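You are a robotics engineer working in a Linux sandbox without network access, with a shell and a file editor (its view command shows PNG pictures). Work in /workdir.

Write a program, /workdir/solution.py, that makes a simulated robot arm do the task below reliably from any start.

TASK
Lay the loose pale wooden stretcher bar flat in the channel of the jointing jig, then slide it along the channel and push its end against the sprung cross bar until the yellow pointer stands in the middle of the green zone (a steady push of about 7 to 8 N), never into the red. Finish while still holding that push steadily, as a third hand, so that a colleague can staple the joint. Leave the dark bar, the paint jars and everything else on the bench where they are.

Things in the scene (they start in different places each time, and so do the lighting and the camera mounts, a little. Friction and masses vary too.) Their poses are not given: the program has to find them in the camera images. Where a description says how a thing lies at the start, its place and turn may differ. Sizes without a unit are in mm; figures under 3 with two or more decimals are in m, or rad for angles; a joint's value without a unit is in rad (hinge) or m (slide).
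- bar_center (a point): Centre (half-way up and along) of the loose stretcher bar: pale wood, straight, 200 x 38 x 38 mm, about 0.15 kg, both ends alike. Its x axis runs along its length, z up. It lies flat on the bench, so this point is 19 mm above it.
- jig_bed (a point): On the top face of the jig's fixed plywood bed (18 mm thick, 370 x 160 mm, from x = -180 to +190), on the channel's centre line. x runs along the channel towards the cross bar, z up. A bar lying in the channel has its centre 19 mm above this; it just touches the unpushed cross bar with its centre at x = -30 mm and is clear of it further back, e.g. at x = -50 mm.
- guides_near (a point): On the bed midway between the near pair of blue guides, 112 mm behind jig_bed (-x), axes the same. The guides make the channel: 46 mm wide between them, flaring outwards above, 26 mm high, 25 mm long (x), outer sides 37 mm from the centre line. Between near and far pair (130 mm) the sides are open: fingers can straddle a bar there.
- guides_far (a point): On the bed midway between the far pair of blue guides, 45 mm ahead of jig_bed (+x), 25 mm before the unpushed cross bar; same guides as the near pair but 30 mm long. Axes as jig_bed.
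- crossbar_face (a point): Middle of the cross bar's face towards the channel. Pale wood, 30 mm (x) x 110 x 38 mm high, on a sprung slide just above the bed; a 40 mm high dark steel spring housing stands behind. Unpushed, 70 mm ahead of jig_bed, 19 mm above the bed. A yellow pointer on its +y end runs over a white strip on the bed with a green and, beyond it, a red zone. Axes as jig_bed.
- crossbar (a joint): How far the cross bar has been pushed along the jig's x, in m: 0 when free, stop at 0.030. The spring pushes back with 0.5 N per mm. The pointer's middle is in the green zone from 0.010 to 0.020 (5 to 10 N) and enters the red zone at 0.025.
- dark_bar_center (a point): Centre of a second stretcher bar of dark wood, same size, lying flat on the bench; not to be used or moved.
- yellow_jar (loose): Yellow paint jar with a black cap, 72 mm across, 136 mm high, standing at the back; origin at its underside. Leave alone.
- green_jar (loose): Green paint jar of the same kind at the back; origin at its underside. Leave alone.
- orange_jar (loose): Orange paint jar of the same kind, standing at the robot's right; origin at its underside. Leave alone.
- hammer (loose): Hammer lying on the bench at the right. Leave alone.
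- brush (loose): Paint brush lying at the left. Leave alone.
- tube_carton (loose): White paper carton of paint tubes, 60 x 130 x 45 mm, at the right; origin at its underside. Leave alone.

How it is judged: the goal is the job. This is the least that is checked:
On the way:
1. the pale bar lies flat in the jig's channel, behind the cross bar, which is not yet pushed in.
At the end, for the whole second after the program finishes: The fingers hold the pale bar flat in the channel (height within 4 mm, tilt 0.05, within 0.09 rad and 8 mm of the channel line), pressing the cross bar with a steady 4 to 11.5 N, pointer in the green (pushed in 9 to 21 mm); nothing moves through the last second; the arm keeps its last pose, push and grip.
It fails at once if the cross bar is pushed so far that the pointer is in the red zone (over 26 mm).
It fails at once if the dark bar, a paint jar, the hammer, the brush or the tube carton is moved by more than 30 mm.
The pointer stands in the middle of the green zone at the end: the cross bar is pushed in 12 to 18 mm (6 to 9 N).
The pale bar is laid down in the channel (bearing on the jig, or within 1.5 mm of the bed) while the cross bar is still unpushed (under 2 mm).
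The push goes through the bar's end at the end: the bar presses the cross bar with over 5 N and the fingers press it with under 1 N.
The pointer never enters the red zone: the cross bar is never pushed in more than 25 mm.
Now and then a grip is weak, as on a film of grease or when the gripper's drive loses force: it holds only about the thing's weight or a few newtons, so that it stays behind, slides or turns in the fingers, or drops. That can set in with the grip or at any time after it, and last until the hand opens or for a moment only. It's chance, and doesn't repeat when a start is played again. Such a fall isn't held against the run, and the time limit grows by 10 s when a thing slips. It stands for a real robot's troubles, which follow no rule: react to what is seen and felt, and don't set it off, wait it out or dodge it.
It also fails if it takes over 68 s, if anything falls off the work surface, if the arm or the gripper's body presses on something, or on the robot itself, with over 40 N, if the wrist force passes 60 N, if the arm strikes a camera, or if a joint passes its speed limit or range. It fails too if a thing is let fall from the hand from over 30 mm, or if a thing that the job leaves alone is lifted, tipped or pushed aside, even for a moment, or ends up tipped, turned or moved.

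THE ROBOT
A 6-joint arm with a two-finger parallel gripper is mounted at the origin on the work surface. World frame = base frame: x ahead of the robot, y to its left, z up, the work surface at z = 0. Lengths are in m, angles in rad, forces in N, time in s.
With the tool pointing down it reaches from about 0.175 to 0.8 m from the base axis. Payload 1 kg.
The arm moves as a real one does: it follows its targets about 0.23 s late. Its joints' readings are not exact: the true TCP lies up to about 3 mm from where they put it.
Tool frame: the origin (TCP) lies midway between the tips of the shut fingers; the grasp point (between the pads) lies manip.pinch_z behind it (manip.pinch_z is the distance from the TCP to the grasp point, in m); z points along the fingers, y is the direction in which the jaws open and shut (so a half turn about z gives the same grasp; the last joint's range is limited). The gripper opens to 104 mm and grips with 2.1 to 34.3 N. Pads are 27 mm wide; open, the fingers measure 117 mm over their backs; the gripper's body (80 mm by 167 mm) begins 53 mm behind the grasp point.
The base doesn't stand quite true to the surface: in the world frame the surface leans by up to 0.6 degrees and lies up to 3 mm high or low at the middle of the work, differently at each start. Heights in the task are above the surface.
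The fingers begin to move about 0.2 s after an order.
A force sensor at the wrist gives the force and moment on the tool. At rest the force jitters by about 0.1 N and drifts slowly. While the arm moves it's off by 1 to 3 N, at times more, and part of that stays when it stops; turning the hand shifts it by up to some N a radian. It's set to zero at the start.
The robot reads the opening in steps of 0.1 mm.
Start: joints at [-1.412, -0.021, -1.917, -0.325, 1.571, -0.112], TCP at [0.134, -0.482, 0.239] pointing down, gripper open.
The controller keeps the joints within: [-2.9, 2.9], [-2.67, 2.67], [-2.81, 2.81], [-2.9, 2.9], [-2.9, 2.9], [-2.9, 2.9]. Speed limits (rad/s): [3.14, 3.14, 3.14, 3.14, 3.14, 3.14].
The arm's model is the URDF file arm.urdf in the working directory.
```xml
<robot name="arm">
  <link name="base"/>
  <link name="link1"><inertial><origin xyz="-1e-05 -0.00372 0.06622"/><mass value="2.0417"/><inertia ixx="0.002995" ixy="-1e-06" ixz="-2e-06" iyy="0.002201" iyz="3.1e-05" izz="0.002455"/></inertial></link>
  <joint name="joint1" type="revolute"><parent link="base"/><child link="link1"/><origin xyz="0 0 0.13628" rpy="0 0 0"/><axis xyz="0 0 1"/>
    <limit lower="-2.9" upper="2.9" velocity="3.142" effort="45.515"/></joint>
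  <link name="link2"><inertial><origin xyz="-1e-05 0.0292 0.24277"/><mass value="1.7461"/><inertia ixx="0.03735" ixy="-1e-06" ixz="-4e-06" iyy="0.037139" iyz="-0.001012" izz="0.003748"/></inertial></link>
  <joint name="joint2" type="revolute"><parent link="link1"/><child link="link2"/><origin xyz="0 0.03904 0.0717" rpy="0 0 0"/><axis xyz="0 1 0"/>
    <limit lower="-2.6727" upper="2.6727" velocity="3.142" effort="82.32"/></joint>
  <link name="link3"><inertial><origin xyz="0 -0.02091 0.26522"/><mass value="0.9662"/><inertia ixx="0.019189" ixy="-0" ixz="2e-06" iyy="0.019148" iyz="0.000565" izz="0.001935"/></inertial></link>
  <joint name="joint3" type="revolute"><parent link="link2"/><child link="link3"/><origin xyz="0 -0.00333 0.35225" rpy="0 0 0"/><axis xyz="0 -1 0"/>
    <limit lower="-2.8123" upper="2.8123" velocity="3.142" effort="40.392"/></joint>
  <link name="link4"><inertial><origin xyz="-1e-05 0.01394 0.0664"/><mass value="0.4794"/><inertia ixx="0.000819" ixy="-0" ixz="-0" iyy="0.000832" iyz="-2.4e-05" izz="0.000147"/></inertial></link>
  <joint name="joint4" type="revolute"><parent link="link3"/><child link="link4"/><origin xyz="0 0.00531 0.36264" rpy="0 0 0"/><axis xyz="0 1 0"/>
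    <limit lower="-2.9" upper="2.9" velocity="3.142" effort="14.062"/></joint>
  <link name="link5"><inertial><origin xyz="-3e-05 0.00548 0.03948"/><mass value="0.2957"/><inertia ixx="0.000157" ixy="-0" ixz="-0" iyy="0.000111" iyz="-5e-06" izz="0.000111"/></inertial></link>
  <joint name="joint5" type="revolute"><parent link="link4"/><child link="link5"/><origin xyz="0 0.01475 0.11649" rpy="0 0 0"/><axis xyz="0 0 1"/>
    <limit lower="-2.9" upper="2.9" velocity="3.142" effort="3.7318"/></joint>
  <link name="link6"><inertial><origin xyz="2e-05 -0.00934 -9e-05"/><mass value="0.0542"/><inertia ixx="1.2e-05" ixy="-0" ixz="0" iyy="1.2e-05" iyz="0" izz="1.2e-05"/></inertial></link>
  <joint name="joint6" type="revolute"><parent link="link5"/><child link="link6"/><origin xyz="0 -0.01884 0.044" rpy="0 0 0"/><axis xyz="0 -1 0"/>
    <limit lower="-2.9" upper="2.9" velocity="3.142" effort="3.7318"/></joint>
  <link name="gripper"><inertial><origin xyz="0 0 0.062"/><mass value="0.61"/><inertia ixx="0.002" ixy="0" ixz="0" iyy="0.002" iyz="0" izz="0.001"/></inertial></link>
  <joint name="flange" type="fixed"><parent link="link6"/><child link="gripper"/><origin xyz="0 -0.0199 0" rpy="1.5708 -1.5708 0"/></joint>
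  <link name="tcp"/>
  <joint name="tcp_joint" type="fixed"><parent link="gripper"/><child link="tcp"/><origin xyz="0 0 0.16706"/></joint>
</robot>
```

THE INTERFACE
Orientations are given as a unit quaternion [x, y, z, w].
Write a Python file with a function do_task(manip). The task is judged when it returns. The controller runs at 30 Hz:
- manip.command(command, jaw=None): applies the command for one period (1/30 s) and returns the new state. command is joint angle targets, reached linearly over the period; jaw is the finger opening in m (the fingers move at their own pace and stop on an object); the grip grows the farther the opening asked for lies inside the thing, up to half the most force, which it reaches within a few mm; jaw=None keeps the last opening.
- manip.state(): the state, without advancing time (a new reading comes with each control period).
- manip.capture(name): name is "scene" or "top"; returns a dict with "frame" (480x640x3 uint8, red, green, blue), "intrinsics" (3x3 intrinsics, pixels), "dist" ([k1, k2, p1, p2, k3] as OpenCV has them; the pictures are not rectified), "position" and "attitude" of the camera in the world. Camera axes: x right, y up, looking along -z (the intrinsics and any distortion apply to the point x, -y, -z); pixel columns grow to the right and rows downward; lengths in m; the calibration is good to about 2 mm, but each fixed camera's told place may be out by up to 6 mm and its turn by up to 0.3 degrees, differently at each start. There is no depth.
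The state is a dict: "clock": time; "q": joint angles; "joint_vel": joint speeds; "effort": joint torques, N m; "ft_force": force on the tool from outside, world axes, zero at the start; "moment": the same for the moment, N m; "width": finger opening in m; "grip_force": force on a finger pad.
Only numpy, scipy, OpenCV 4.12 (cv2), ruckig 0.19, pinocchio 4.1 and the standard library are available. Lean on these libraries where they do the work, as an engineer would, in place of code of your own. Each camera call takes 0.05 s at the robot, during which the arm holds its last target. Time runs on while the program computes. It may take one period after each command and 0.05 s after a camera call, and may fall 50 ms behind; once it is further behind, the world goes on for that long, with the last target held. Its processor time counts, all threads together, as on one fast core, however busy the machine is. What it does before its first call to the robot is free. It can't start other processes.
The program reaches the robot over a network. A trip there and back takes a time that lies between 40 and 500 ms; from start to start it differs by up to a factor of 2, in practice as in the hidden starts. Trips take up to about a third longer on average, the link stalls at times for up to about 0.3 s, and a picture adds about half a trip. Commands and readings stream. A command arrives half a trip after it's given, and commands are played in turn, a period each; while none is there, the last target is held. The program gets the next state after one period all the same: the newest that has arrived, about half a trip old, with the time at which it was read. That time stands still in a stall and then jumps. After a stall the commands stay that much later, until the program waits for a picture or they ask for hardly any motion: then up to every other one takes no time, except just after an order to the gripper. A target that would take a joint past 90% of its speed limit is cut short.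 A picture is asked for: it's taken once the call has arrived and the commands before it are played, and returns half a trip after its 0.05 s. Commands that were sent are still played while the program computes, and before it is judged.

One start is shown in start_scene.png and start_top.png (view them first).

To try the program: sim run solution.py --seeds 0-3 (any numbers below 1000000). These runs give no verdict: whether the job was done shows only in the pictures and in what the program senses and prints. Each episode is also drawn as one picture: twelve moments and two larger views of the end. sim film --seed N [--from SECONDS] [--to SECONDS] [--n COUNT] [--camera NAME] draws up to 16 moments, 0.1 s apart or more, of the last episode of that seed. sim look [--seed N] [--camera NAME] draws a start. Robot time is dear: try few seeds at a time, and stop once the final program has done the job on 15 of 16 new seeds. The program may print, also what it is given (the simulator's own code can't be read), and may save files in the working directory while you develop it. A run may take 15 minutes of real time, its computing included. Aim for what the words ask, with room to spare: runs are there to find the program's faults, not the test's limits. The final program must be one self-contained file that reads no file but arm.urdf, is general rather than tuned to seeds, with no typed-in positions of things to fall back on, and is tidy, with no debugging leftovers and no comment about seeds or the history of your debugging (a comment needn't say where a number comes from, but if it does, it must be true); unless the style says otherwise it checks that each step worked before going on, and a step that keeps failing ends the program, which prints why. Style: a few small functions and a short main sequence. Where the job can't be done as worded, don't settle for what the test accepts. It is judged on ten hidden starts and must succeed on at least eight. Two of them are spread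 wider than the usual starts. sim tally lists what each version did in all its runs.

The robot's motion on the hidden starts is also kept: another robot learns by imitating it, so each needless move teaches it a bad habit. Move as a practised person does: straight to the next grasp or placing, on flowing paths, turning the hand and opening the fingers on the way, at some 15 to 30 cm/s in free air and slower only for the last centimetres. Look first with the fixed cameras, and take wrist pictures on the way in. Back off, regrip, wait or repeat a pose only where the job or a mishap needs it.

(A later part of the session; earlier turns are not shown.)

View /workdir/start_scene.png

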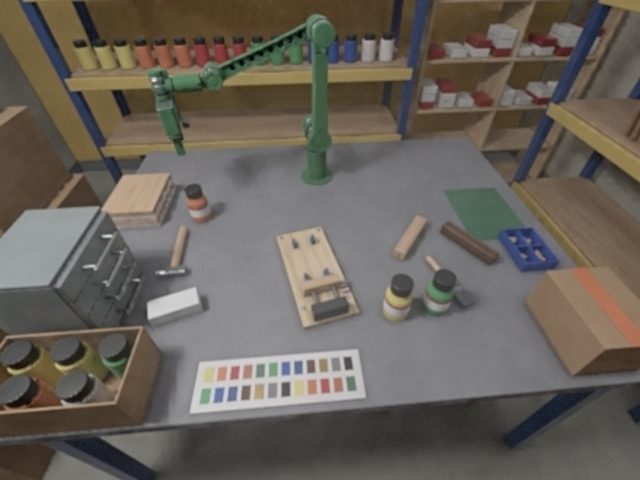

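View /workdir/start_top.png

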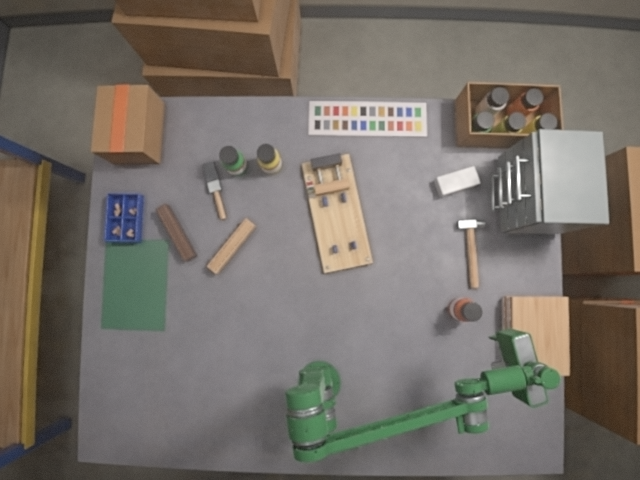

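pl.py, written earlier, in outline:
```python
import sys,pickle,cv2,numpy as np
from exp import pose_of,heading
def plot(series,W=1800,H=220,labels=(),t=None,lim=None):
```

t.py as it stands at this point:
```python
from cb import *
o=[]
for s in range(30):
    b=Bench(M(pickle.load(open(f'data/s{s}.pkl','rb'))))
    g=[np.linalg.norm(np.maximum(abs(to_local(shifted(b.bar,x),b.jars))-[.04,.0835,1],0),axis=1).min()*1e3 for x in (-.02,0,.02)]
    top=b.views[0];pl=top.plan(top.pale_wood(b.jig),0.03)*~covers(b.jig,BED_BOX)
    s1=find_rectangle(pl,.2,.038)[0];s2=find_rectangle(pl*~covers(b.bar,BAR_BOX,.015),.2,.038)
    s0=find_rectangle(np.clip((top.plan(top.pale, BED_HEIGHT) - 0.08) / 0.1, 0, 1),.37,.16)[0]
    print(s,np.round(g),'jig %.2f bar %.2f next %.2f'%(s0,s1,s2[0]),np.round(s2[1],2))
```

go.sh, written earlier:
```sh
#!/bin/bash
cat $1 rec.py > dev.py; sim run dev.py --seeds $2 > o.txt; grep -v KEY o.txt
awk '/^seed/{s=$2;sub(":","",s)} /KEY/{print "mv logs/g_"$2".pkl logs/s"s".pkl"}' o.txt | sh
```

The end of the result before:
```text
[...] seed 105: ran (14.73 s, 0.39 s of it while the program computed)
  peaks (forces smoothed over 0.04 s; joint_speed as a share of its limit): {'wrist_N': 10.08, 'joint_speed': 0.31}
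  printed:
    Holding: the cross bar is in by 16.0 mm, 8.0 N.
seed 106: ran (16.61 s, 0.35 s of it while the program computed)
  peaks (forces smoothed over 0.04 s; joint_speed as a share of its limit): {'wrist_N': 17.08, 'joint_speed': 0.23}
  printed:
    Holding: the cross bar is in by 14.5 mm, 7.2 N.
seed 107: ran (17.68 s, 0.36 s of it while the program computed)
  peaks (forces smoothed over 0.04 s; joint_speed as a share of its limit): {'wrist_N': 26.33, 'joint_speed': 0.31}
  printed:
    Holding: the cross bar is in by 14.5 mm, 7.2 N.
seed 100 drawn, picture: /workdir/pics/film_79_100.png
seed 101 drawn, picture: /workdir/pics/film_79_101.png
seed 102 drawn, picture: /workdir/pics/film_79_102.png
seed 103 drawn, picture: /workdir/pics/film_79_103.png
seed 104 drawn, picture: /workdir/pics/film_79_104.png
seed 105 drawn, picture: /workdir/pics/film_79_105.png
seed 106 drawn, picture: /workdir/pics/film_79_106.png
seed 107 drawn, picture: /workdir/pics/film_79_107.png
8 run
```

```bash
cd /workdir; sim film --seed 107 --from 8.5 --to 14 --n 12 --camera scene; ./go.sh solution.py 107 | grep -v drawn; python3 pl.py 7 107; python3 - <<'E'
from pl import *
np.set_printoptions(precision=1,suppress=True,linewidth=200)
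D,S=load(107);h=heading(D['c'][-1,3]);R=np.array([h,[-h[1],h[0],0],[0,0,1]])
for i in np.nonzero((D['clock']>8.3)&(D['clock']<13))[0][::3]: print(f"{D['clock'][i]:.2f}",R@(D['c'][i]-D['p'][-1])[:3]*1e3,R@(D['p'][i]-D['p'][-1])[:3]*1e3,R@D['ft_force'][i],R@D['moment'][i]/.18)
E
```

View /workdir/m.png

```text
picture: /workdir/pics/part_1_107.png
seed 107: ran (17.75 s, 0.4 s of it while the program computed)
  peaks (forces smoothed over 0.04 s; joint_speed as a share of its limit): {'wrist_N': 26.67, 'joint_speed': 0.31}
  printed:
    Holding: the cross bar is in by 14.5 mm, 7.2 N.
1 run
8.33 [-32.5  37.8  60.6] [-12.1 135.6  70.8] [-0.3  0.5 -2.2] [ 0.  -0.1 -0. ]
8.43 [-36.6  18.9  55.3] [-17.4 111.5  69.1] [ 0.2 -0.5 -1.4] [-0.  -0.  -0.1]
8.53 [-39.5   5.7  49.4] [-23.1  85.5  66.6] [ 1.2 -0.5 -1.5] [-0.  -0.1 -0. ]
8.62 [-41.1  -1.5  43.3] [-29.   60.3  63.2] [ 0.3  0.6 -2.1] [-0.2  0.1  0. ]
8.72 [-41.6  -4.1  37.9] [-34.   38.4  58.9] [-0.1  0.1 -1.2] [-0.1 -0.  -0.1]
8.82 [-41.7  -4.3  34.1] [-38.2  21.   53.7] [ 0.6  0.6 -1.4] [-0.2 -0.1 -0.1]
8.93 [-41.7  -4.3  29.1] [-41.3   8.7  48. ] [ 0.8 -0.1 -1.6] [-0.2 -0.   0. ]
9.03 [-41.7  -4.3  24.1] [-42.7   1.4  42.6] [ 0.4  0.3 -1.5] [-0.2  0.  -0. ]
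9.12 [-41.7  -4.3  19.6] [-42.6  -2.   38. ] [ 0.3  0.8 -1.7] [-0.1 -0.1 -0.1]
9.23 [-41.7  -4.3  15.9] [-42.1  -3.5  33.1] [ 0.5  1.  -1.6] [-0.1 -0.1 -0. ]
9.33 [-41.7  -4.3  12.8] [-40.9  -4.2  28.9] [ 0.7  1.1 -1.7] [-0.  -0.  -0.1]
9.43 [-41.7  -4.3  10.3] [-40.6  -4.5  24.5] [ 0.7  0.5 -1.2] [ 0.  -0.1 -0. ]
9.53 [-41.7  -4.3   8.1] [-40.9  -4.4  20. ] [ 0.7  0.9 -1.7] [ 0.1 -0.1 -0. ]
9.63 [-41.7  -4.3   6.2] [-41.2  -4.3  16.1] [ 0.5  0.3 -1.5] [ 0. -0.  0.]
9.73 [-41.7  -4.3   4.5] [-41.4  -5.3  13.7] [-0.1  0.2  1.9] [-0.5  1.7 -0.1]
9.82 [-41.7  -4.4   3.8] [-39.8  -5.6  13.4] [-3.4  4.  11.4] [ 2.6  4.3 -1.2]
9.93 [-41.7  -3.7   5. ] [-37.5  -5.5  13.2] [-4.8  7.4 18.7] [ 5.4  5.7 -1. ]
10.03 [-41.7  -2.9   6.2] [-36.1  -5.5  12.9] [-5.4 10.1 22.9] [ 7.9  6.3 -0.4]
10.13 [-41.7  -2.1   7.4] [-35.3  -5.4  12.6] [-5.7 10.7 24. ] [ 8.7  6.6 -0.3]
10.22 [-41.7  -1.3   8.6] [-35.3  -5.3  12.6] [-6.1 10.3 23.6] [ 8.   6.9 -0.5]
10.33 [-41.7  -0.5   9.8] [-35.3  -5.3  12.7] [-1.   4.3 14.1] [ 2.4  1.4 -0.3]
10.43 [-41.7   0.2  11. ] [-35.5  -5.1  12.7] [2.3 0.2 8. ] [-1.1 -1.9 -0.1]
10.53 [-41.7   0.4  11.8] [-36.6  -4.3  12.8] [ 1.6 -0.5  6.3] [-1.7 -1.9  0.1]
10.62 [-41.7   0.4  12.1] [-37.8  -3.1  12.6] [ 1.7 -0.7  1.8] [-0.8 -0.8 -0.1]
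10.73 [-41.7   0.3  10.6] [-42.    0.8   8.5] [ 0.5  0.6 -1.6] [0.  0.2 0. ]
10.82 [-41.7   0.3   8.4] [-42.1   0.6   9.7] [ 0.8  0.5 -1.2] [-0.  -0.  -0.1]
10.93 [-41.7   0.3   6.5] [-42.5   0.1  10.2] [ 0.8  0.4 -1.1] [-0.  -0.1 -0. ]
11.03 [-41.7   0.3   4.7] [-42.6  -0.8  10.5] [ 0.9  0.9 -1.5] [ 0.  -0.1  0. ]
11.12 [-41.7   0.3   3.2] [-42.1  -0.7   9.5] [ 0.2  0.5 -1.6] [-0.  0. -0.]
11.22 [-41.7   0.3   1.9] [-41.7   0.    7.5] [ 0.4  0.4 -2.1] [ 0.1 -0.1 -0. ]
11.32 [-41.7   0.3   0.8] [-41.7   0.1   5.8] [ 0.7  0.3 -2. ] [ 0.1 -0.1 -0. ]
11.43 [-41.7   0.3  -0.2] [-41.6   0.3   3.8] [ 0.7  0.6 -1.7] [ 0. -0. -0.]
11.53 [-41.7   0.3  -1.1] [-41.6   0.3   2.5] [ 0.7  0.4 -1.2] [-0.1  0.1 -0. ]
11.62 [-41.7   0.3  -1.9] [-41.6   0.3   1.2] [ 1.   0.6 -1.2] [-0. -0. -0.]
11.72 [-41.7   0.3  -2.7] [-41.5   0.2   0.3] [ 0.2  0.6 -0.7] [ 0.1 -0.2 -0. ]
11.82 [-41.7   0.3  -3.5] [-41.2   0.   -0.3] [-0.   0.5  0.1] [ 0.2 -0.3  0. ]
11.93 [-41.7   0.3  -4.2] [-40.9  -0.3  -0.7] [-0.7  1.4  4.1] [1.6 0.7 0.1]
12.03 [-41.7   0.3  -4.4] [-40.4  -0.7  -0.7] [-1.9  2.   8.2] [2.7 1.7 0. ]
12.12 [-41.7   0.3  -4.2] [-40.1  -1.   -0.7] [-2.4  2.8 10.6] [3.3 2.4 0. ]
12.23 [-41.7   0.3  -2.7] [-39.9  -1.3  -0.8] [-2.3  2.6 11.4] [ 3.5  2.6 -0. ]
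12.33 [-41.7   0.3  -0.6] [-39.8  -1.3  -0.8] [-2.4  2.8 11.6] [ 3.5  2.7 -0. ]
12.43 [-41.7   0.3   0. ] [-39.8  -1.3  -0.8] [-2.   2.4 11. ] [ 3.1  2.2 -0.1]
12.53 [-41.3   0.4   0.3] [-40.1  -1.   -0.8] [ 1.4 -0.8  4. ] [-0.5 -1.5 -0.1]
12.62 [-40.    0.4   0.3] [-40.6  -0.4  -0.8] [1.2 0.2 2.4] [-0.3 -1.6 -0.1]
12.73 [-37.9   0.4   0.3] [-41.2   0.1  -0.8] [ 1.4 -0.1  0.7] [-0.6 -1.7 -0.2]
12.82 [-35.7   0.4   0.3] [-41.4   0.4  -0.8] [ 0.6 -0.4  1.1] [-0.9 -1.3 -0.2]
12.93 [-33.8   0.4   0.3] [-41.4   0.5  -0.8] [-0.5  0.   1. ] [-0.5 -0.3 -0.1]
```

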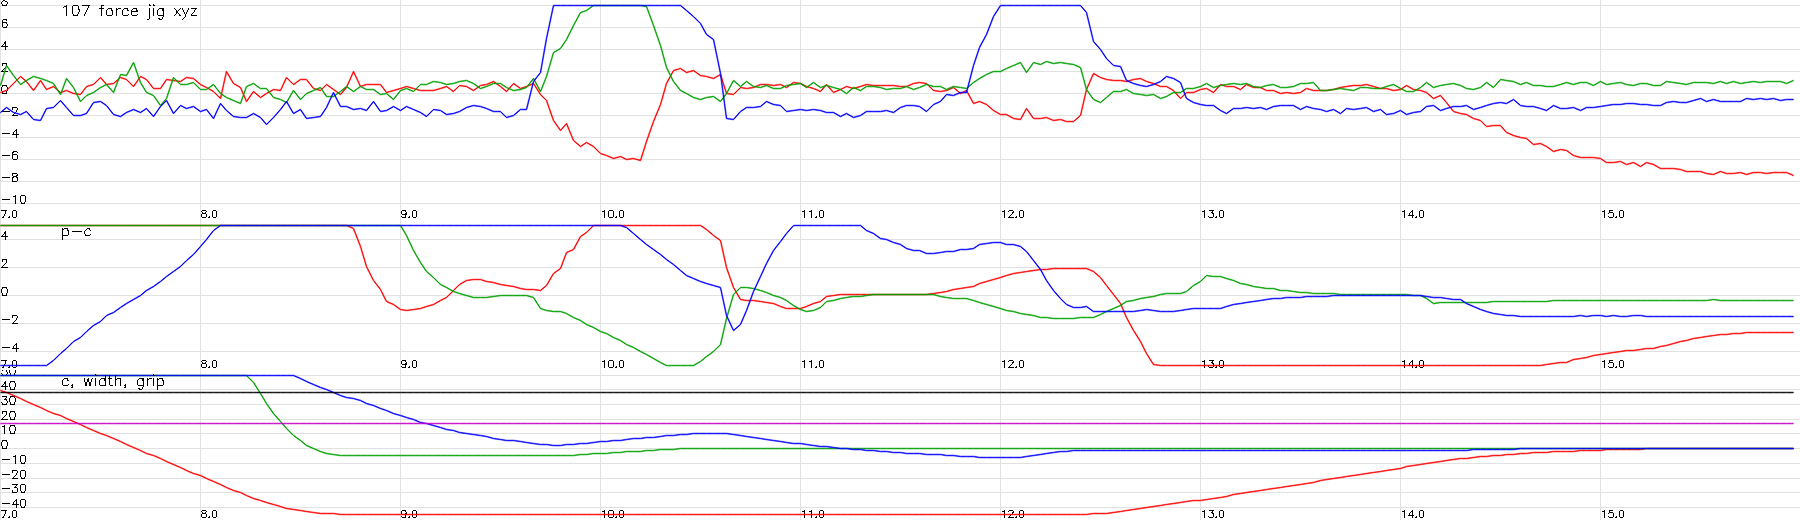

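```bash
cd /workdir; sim run solution.py --seeds 108-115 | tee o2.txt | grep -v drawn; ls -t pics | head -8; python3 -c "
import cv2,glob;print(cv2.imread(sorted(glob.glob('pics/film_79_*'))[0]).shape)"; sim look --seed 100 --camera top; sim film --seed 100 --from 0 --to 15 --n 2 --camera top; python3 -c "
import cv2,glob,os;print(cv2.imread(max(glob.glob('pics/part*'),key=os.path.getmtime)).shape)"
```

```text
seed 108: ran (15.81 s, 0.28 s of it while the program computed)
  peaks (forces smoothed over 0.04 s; joint_speed as a share of its limit): {'wrist_N': 13.09, 'joint_speed': 0.26}
  printed:
    Holding: the cross bar is in by 14.5 mm, 7.2 N.
seed 109: ran (15.29 s, 0.46 s of it while the program computed)
  peaks (forces smoothed over 0.04 s; joint_speed as a share of its limit): {'wrist_N': 11.88, 'joint_speed': 0.34}
  printed:
    Holding: the cross bar is in by 14.0 mm, 7.0 N.
seed 110: ran (14.73 s, 0.39 s of it while the program computed)
  peaks (forces smoothed over 0.04 s; joint_speed as a share of its limit): {'wrist_N': 11.73, 'joint_speed': 0.29}
  printed:
    Holding: the cross bar is in by 14.0 mm, 7.0 N.
seed 111: ran (21.9 s, 0.79 s of it while the program computed)
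  peaks (forces smoothed over 0.04 s; joint_speed as a share of its limit): {'wrist_N': 10.98, 'joint_speed': 0.49}
  printed:
    Looking again: the bar slipped out of the fingers.
    Holding: the cross bar is in by 14.5 mm, 7.2 N.
seed 112: ran (15.15 s, 0.37 s of it while the program computed)
  peaks (forces smoothed over 0.04 s; joint_speed as a share of its limit): {'wrist_N': 10.01, 'joint_speed': 0.42}
  printed:
    Holding: the cross bar is in by 15.0 mm, 7.5 N.
seed 113: ran (16.81 s, 0.39 s of it while the program computed)
  peaks (forces smoothed over 0.04 s; joint_speed as a share of its limit): {'wrist_N': 11.02, 'joint_speed': 0.31}
  printed:
    Holding: the cross bar is in by 14.5 mm, 7.2 N.
seed 114: ran (14.3 s, 0.38 s of it while the program computed)
  peaks (forces smoothed over 0.04 s; joint_speed as a share of its limit): {'wrist_N': 15.79, 'joint_speed': 0.26}
  printed:
    Holding: the cross bar is in by 15.5 mm, 7.8 N.
seed 115: ran (15.31 s, 0.37 s of it while the program computed)
  peaks (forces smoothed over 0.04 s; joint_speed as a share of its limit): {'wrist_N': 12.42, 'joint_speed': 0.28}
  printed:
    Holding: the cross bar is in by 16.0 mm, 8.0 N.
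8 run
film_88_115.png
film_88_114.png
film_88_113.png
film_88_112.png
film_88_111.png
film_88_110.png
film_88_109.png
film_88_108.png
(1125, 1200, 3)
picture: /workdir/pics/look_13.png
picture: /workdir/pics/part_2_100.png
(450, 1200, 3)
```

```bash
cd /workdir; cat > t.py <<'E'
import cv2,numpy as np,subprocess,glob
A=[];B=[]
for s in range(100,116):
    p=subprocess.run(f'sim film --seed {s} --from 0 --to 40 --n 2 --camera top',shell=True,capture_output=True,text=True).stdout.split()[-1]
    im=cv2.imread(p).astype('f4');a,b=im[:,:600],im[:,600:]
    A.append(cv2.resize(np.clip(128+2*(b*np.median(a)/np.median(b)-a),0,255).astype('u1')[80:340,70:500],(450,272)))
    f=cv2.imread(sorted(glob.glob(f'pics/film_*_{s}.png'))[0])[675:,600:]
    B.append(cv2.resize(f[170:320,190:370],(450,375),interpolation=cv2.INTER_CUBIC))
for n,L in (('m',A),('z',B)): cv2.imwrite(n+'.png',np.vstack([np.hstack(L[i:i+4]) for i in range(0,16,4)]))
E
python3 t.py; sim tally | tail -15
```

View /workdir/m.png

View /workdir/z.png

View /workdir/pics/film_88_111.png

```text
version 1, grab.py: 6 runs, on seeds 0-5; peak wrist force 0 N, highest fall 0 mm, largest shift of a thing to be left alone 0 mm
version 2, grab.py: 24 runs, on seeds 6-29; peak wrist force 0 N, highest fall 0 mm, largest shift of a thing to be left alone 0 mm
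version 3, dev.py: 3 runs, on seeds 0-2; peak wrist force 35 N, highest fall 0 mm, largest shift of a thing to be left alone 0 mm
version 4, dev.py: 4 runs, on seeds 0-3; peak wrist force 13 N, highest fall 0 mm, largest shift of a thing to be left alone 0 mm
version 5, dev.py: 8 runs, on seeds 4-11; peak wrist force 60 N, highest fall 68 mm, largest shift of a thing to be left alone 3 mm
version 6, dev.py: 4 runs, on seeds 4,8-10; peak wrist force 14 N, highest fall 60 mm, largest shift of a thing to be left alone 3 mm
version 7, dev.py: 4 runs, on seeds 12-15; peak wrist force 15 N, highest fall 0 mm, largest shift of a thing to be left alone 0 mm
version 8, dev.py: 4 runs, on seeds 12-15; peak wrist force 19 N, highest fall 0 mm, largest shift of a thing to be left alone 0 mm
version 9, dev.py: 8 runs, on seeds 14-15,18,21-22,26,30-31; peak wrist force 18 N, highest fall 0 mm, largest shift of a thing to be left alone 0 mm
version 10, dev.py: 6 runs, on seeds 32-37; peak wrist force 21 N, highest fall 61 mm, largest shift of a thing to be left alone 6 mm
version 11, solution.py as it stands: 16 runs, on seeds 100-115; peak wrist force 26 N, highest fall 0 mm, largest shift of a thing to be left alone 0 mm
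version 12, dev.py: 1 runs, on seeds 107; peak wrist force 27 N, highest fall 0 mm, largest shift of a thing to be left alone 0 mm
```

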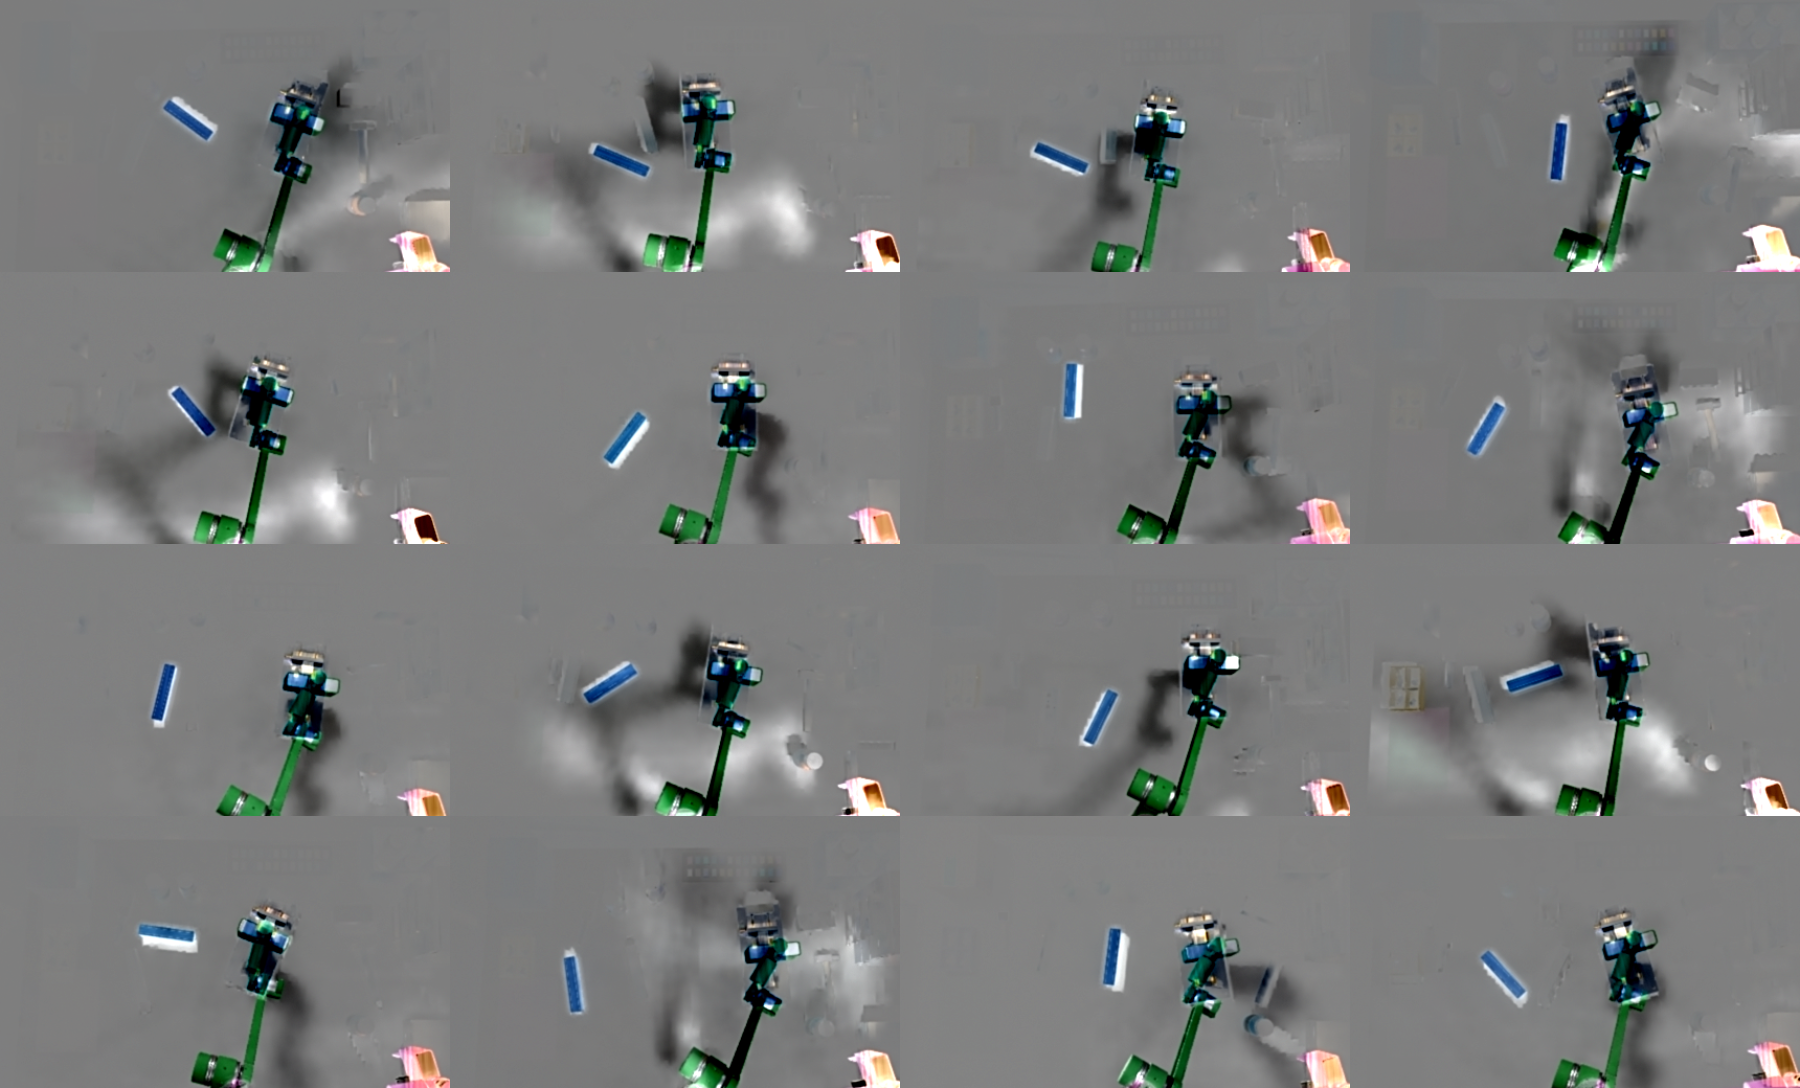

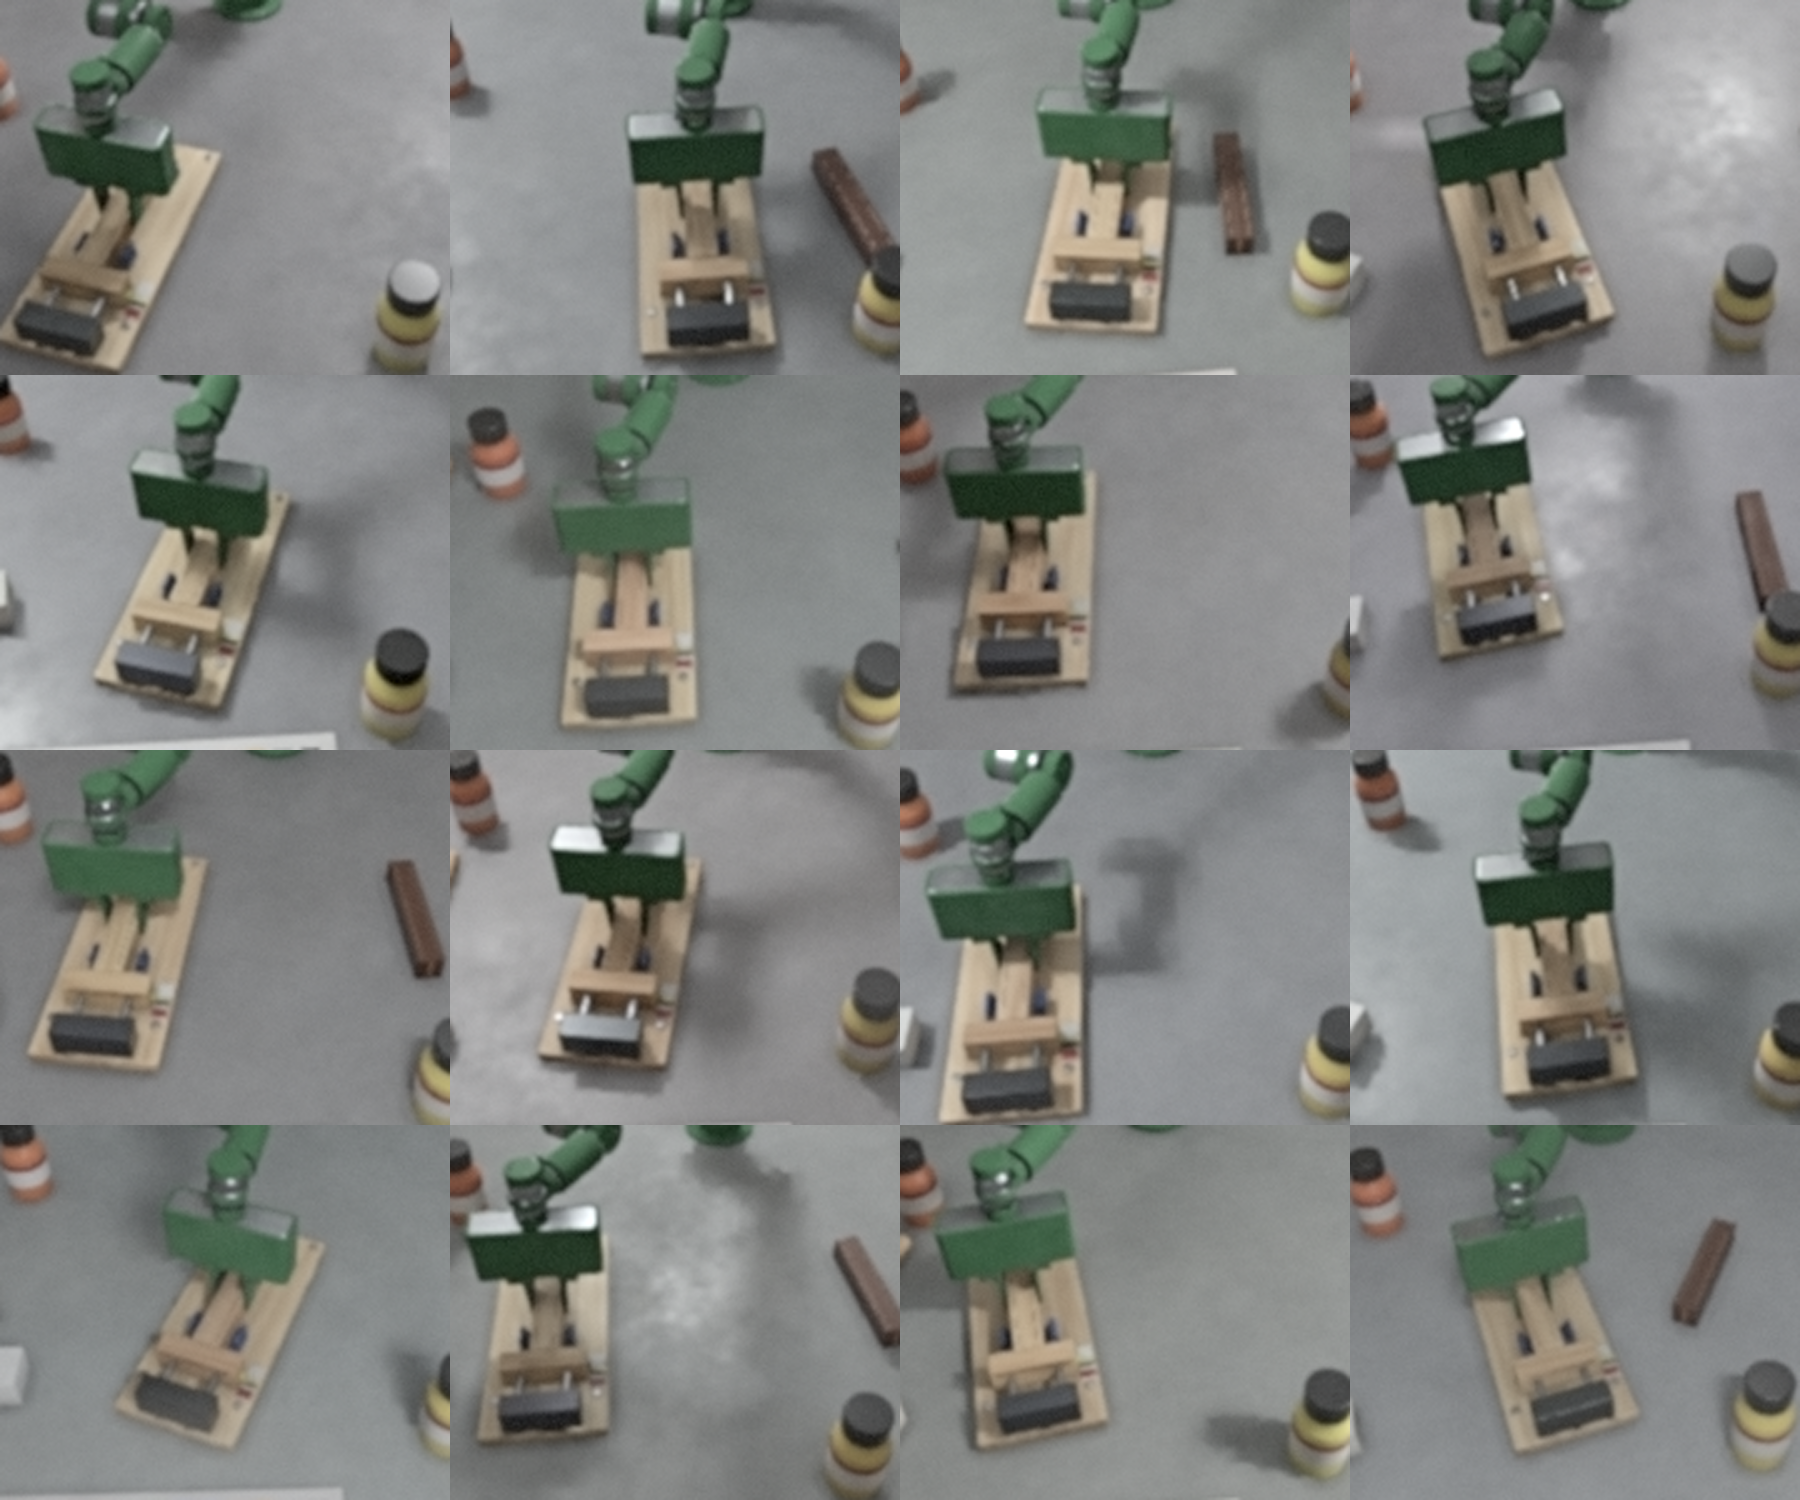

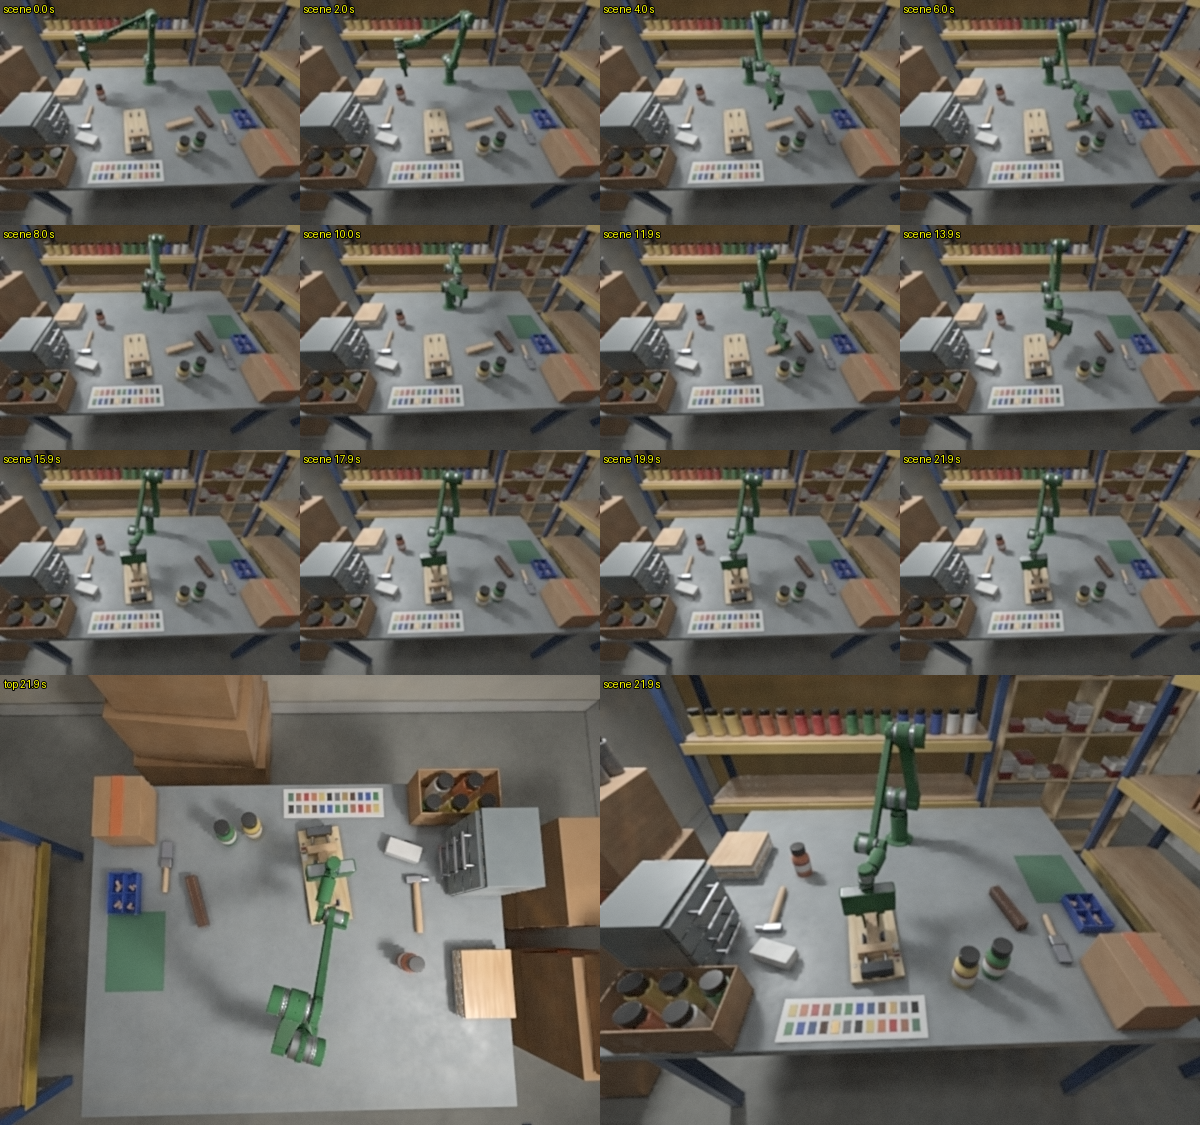

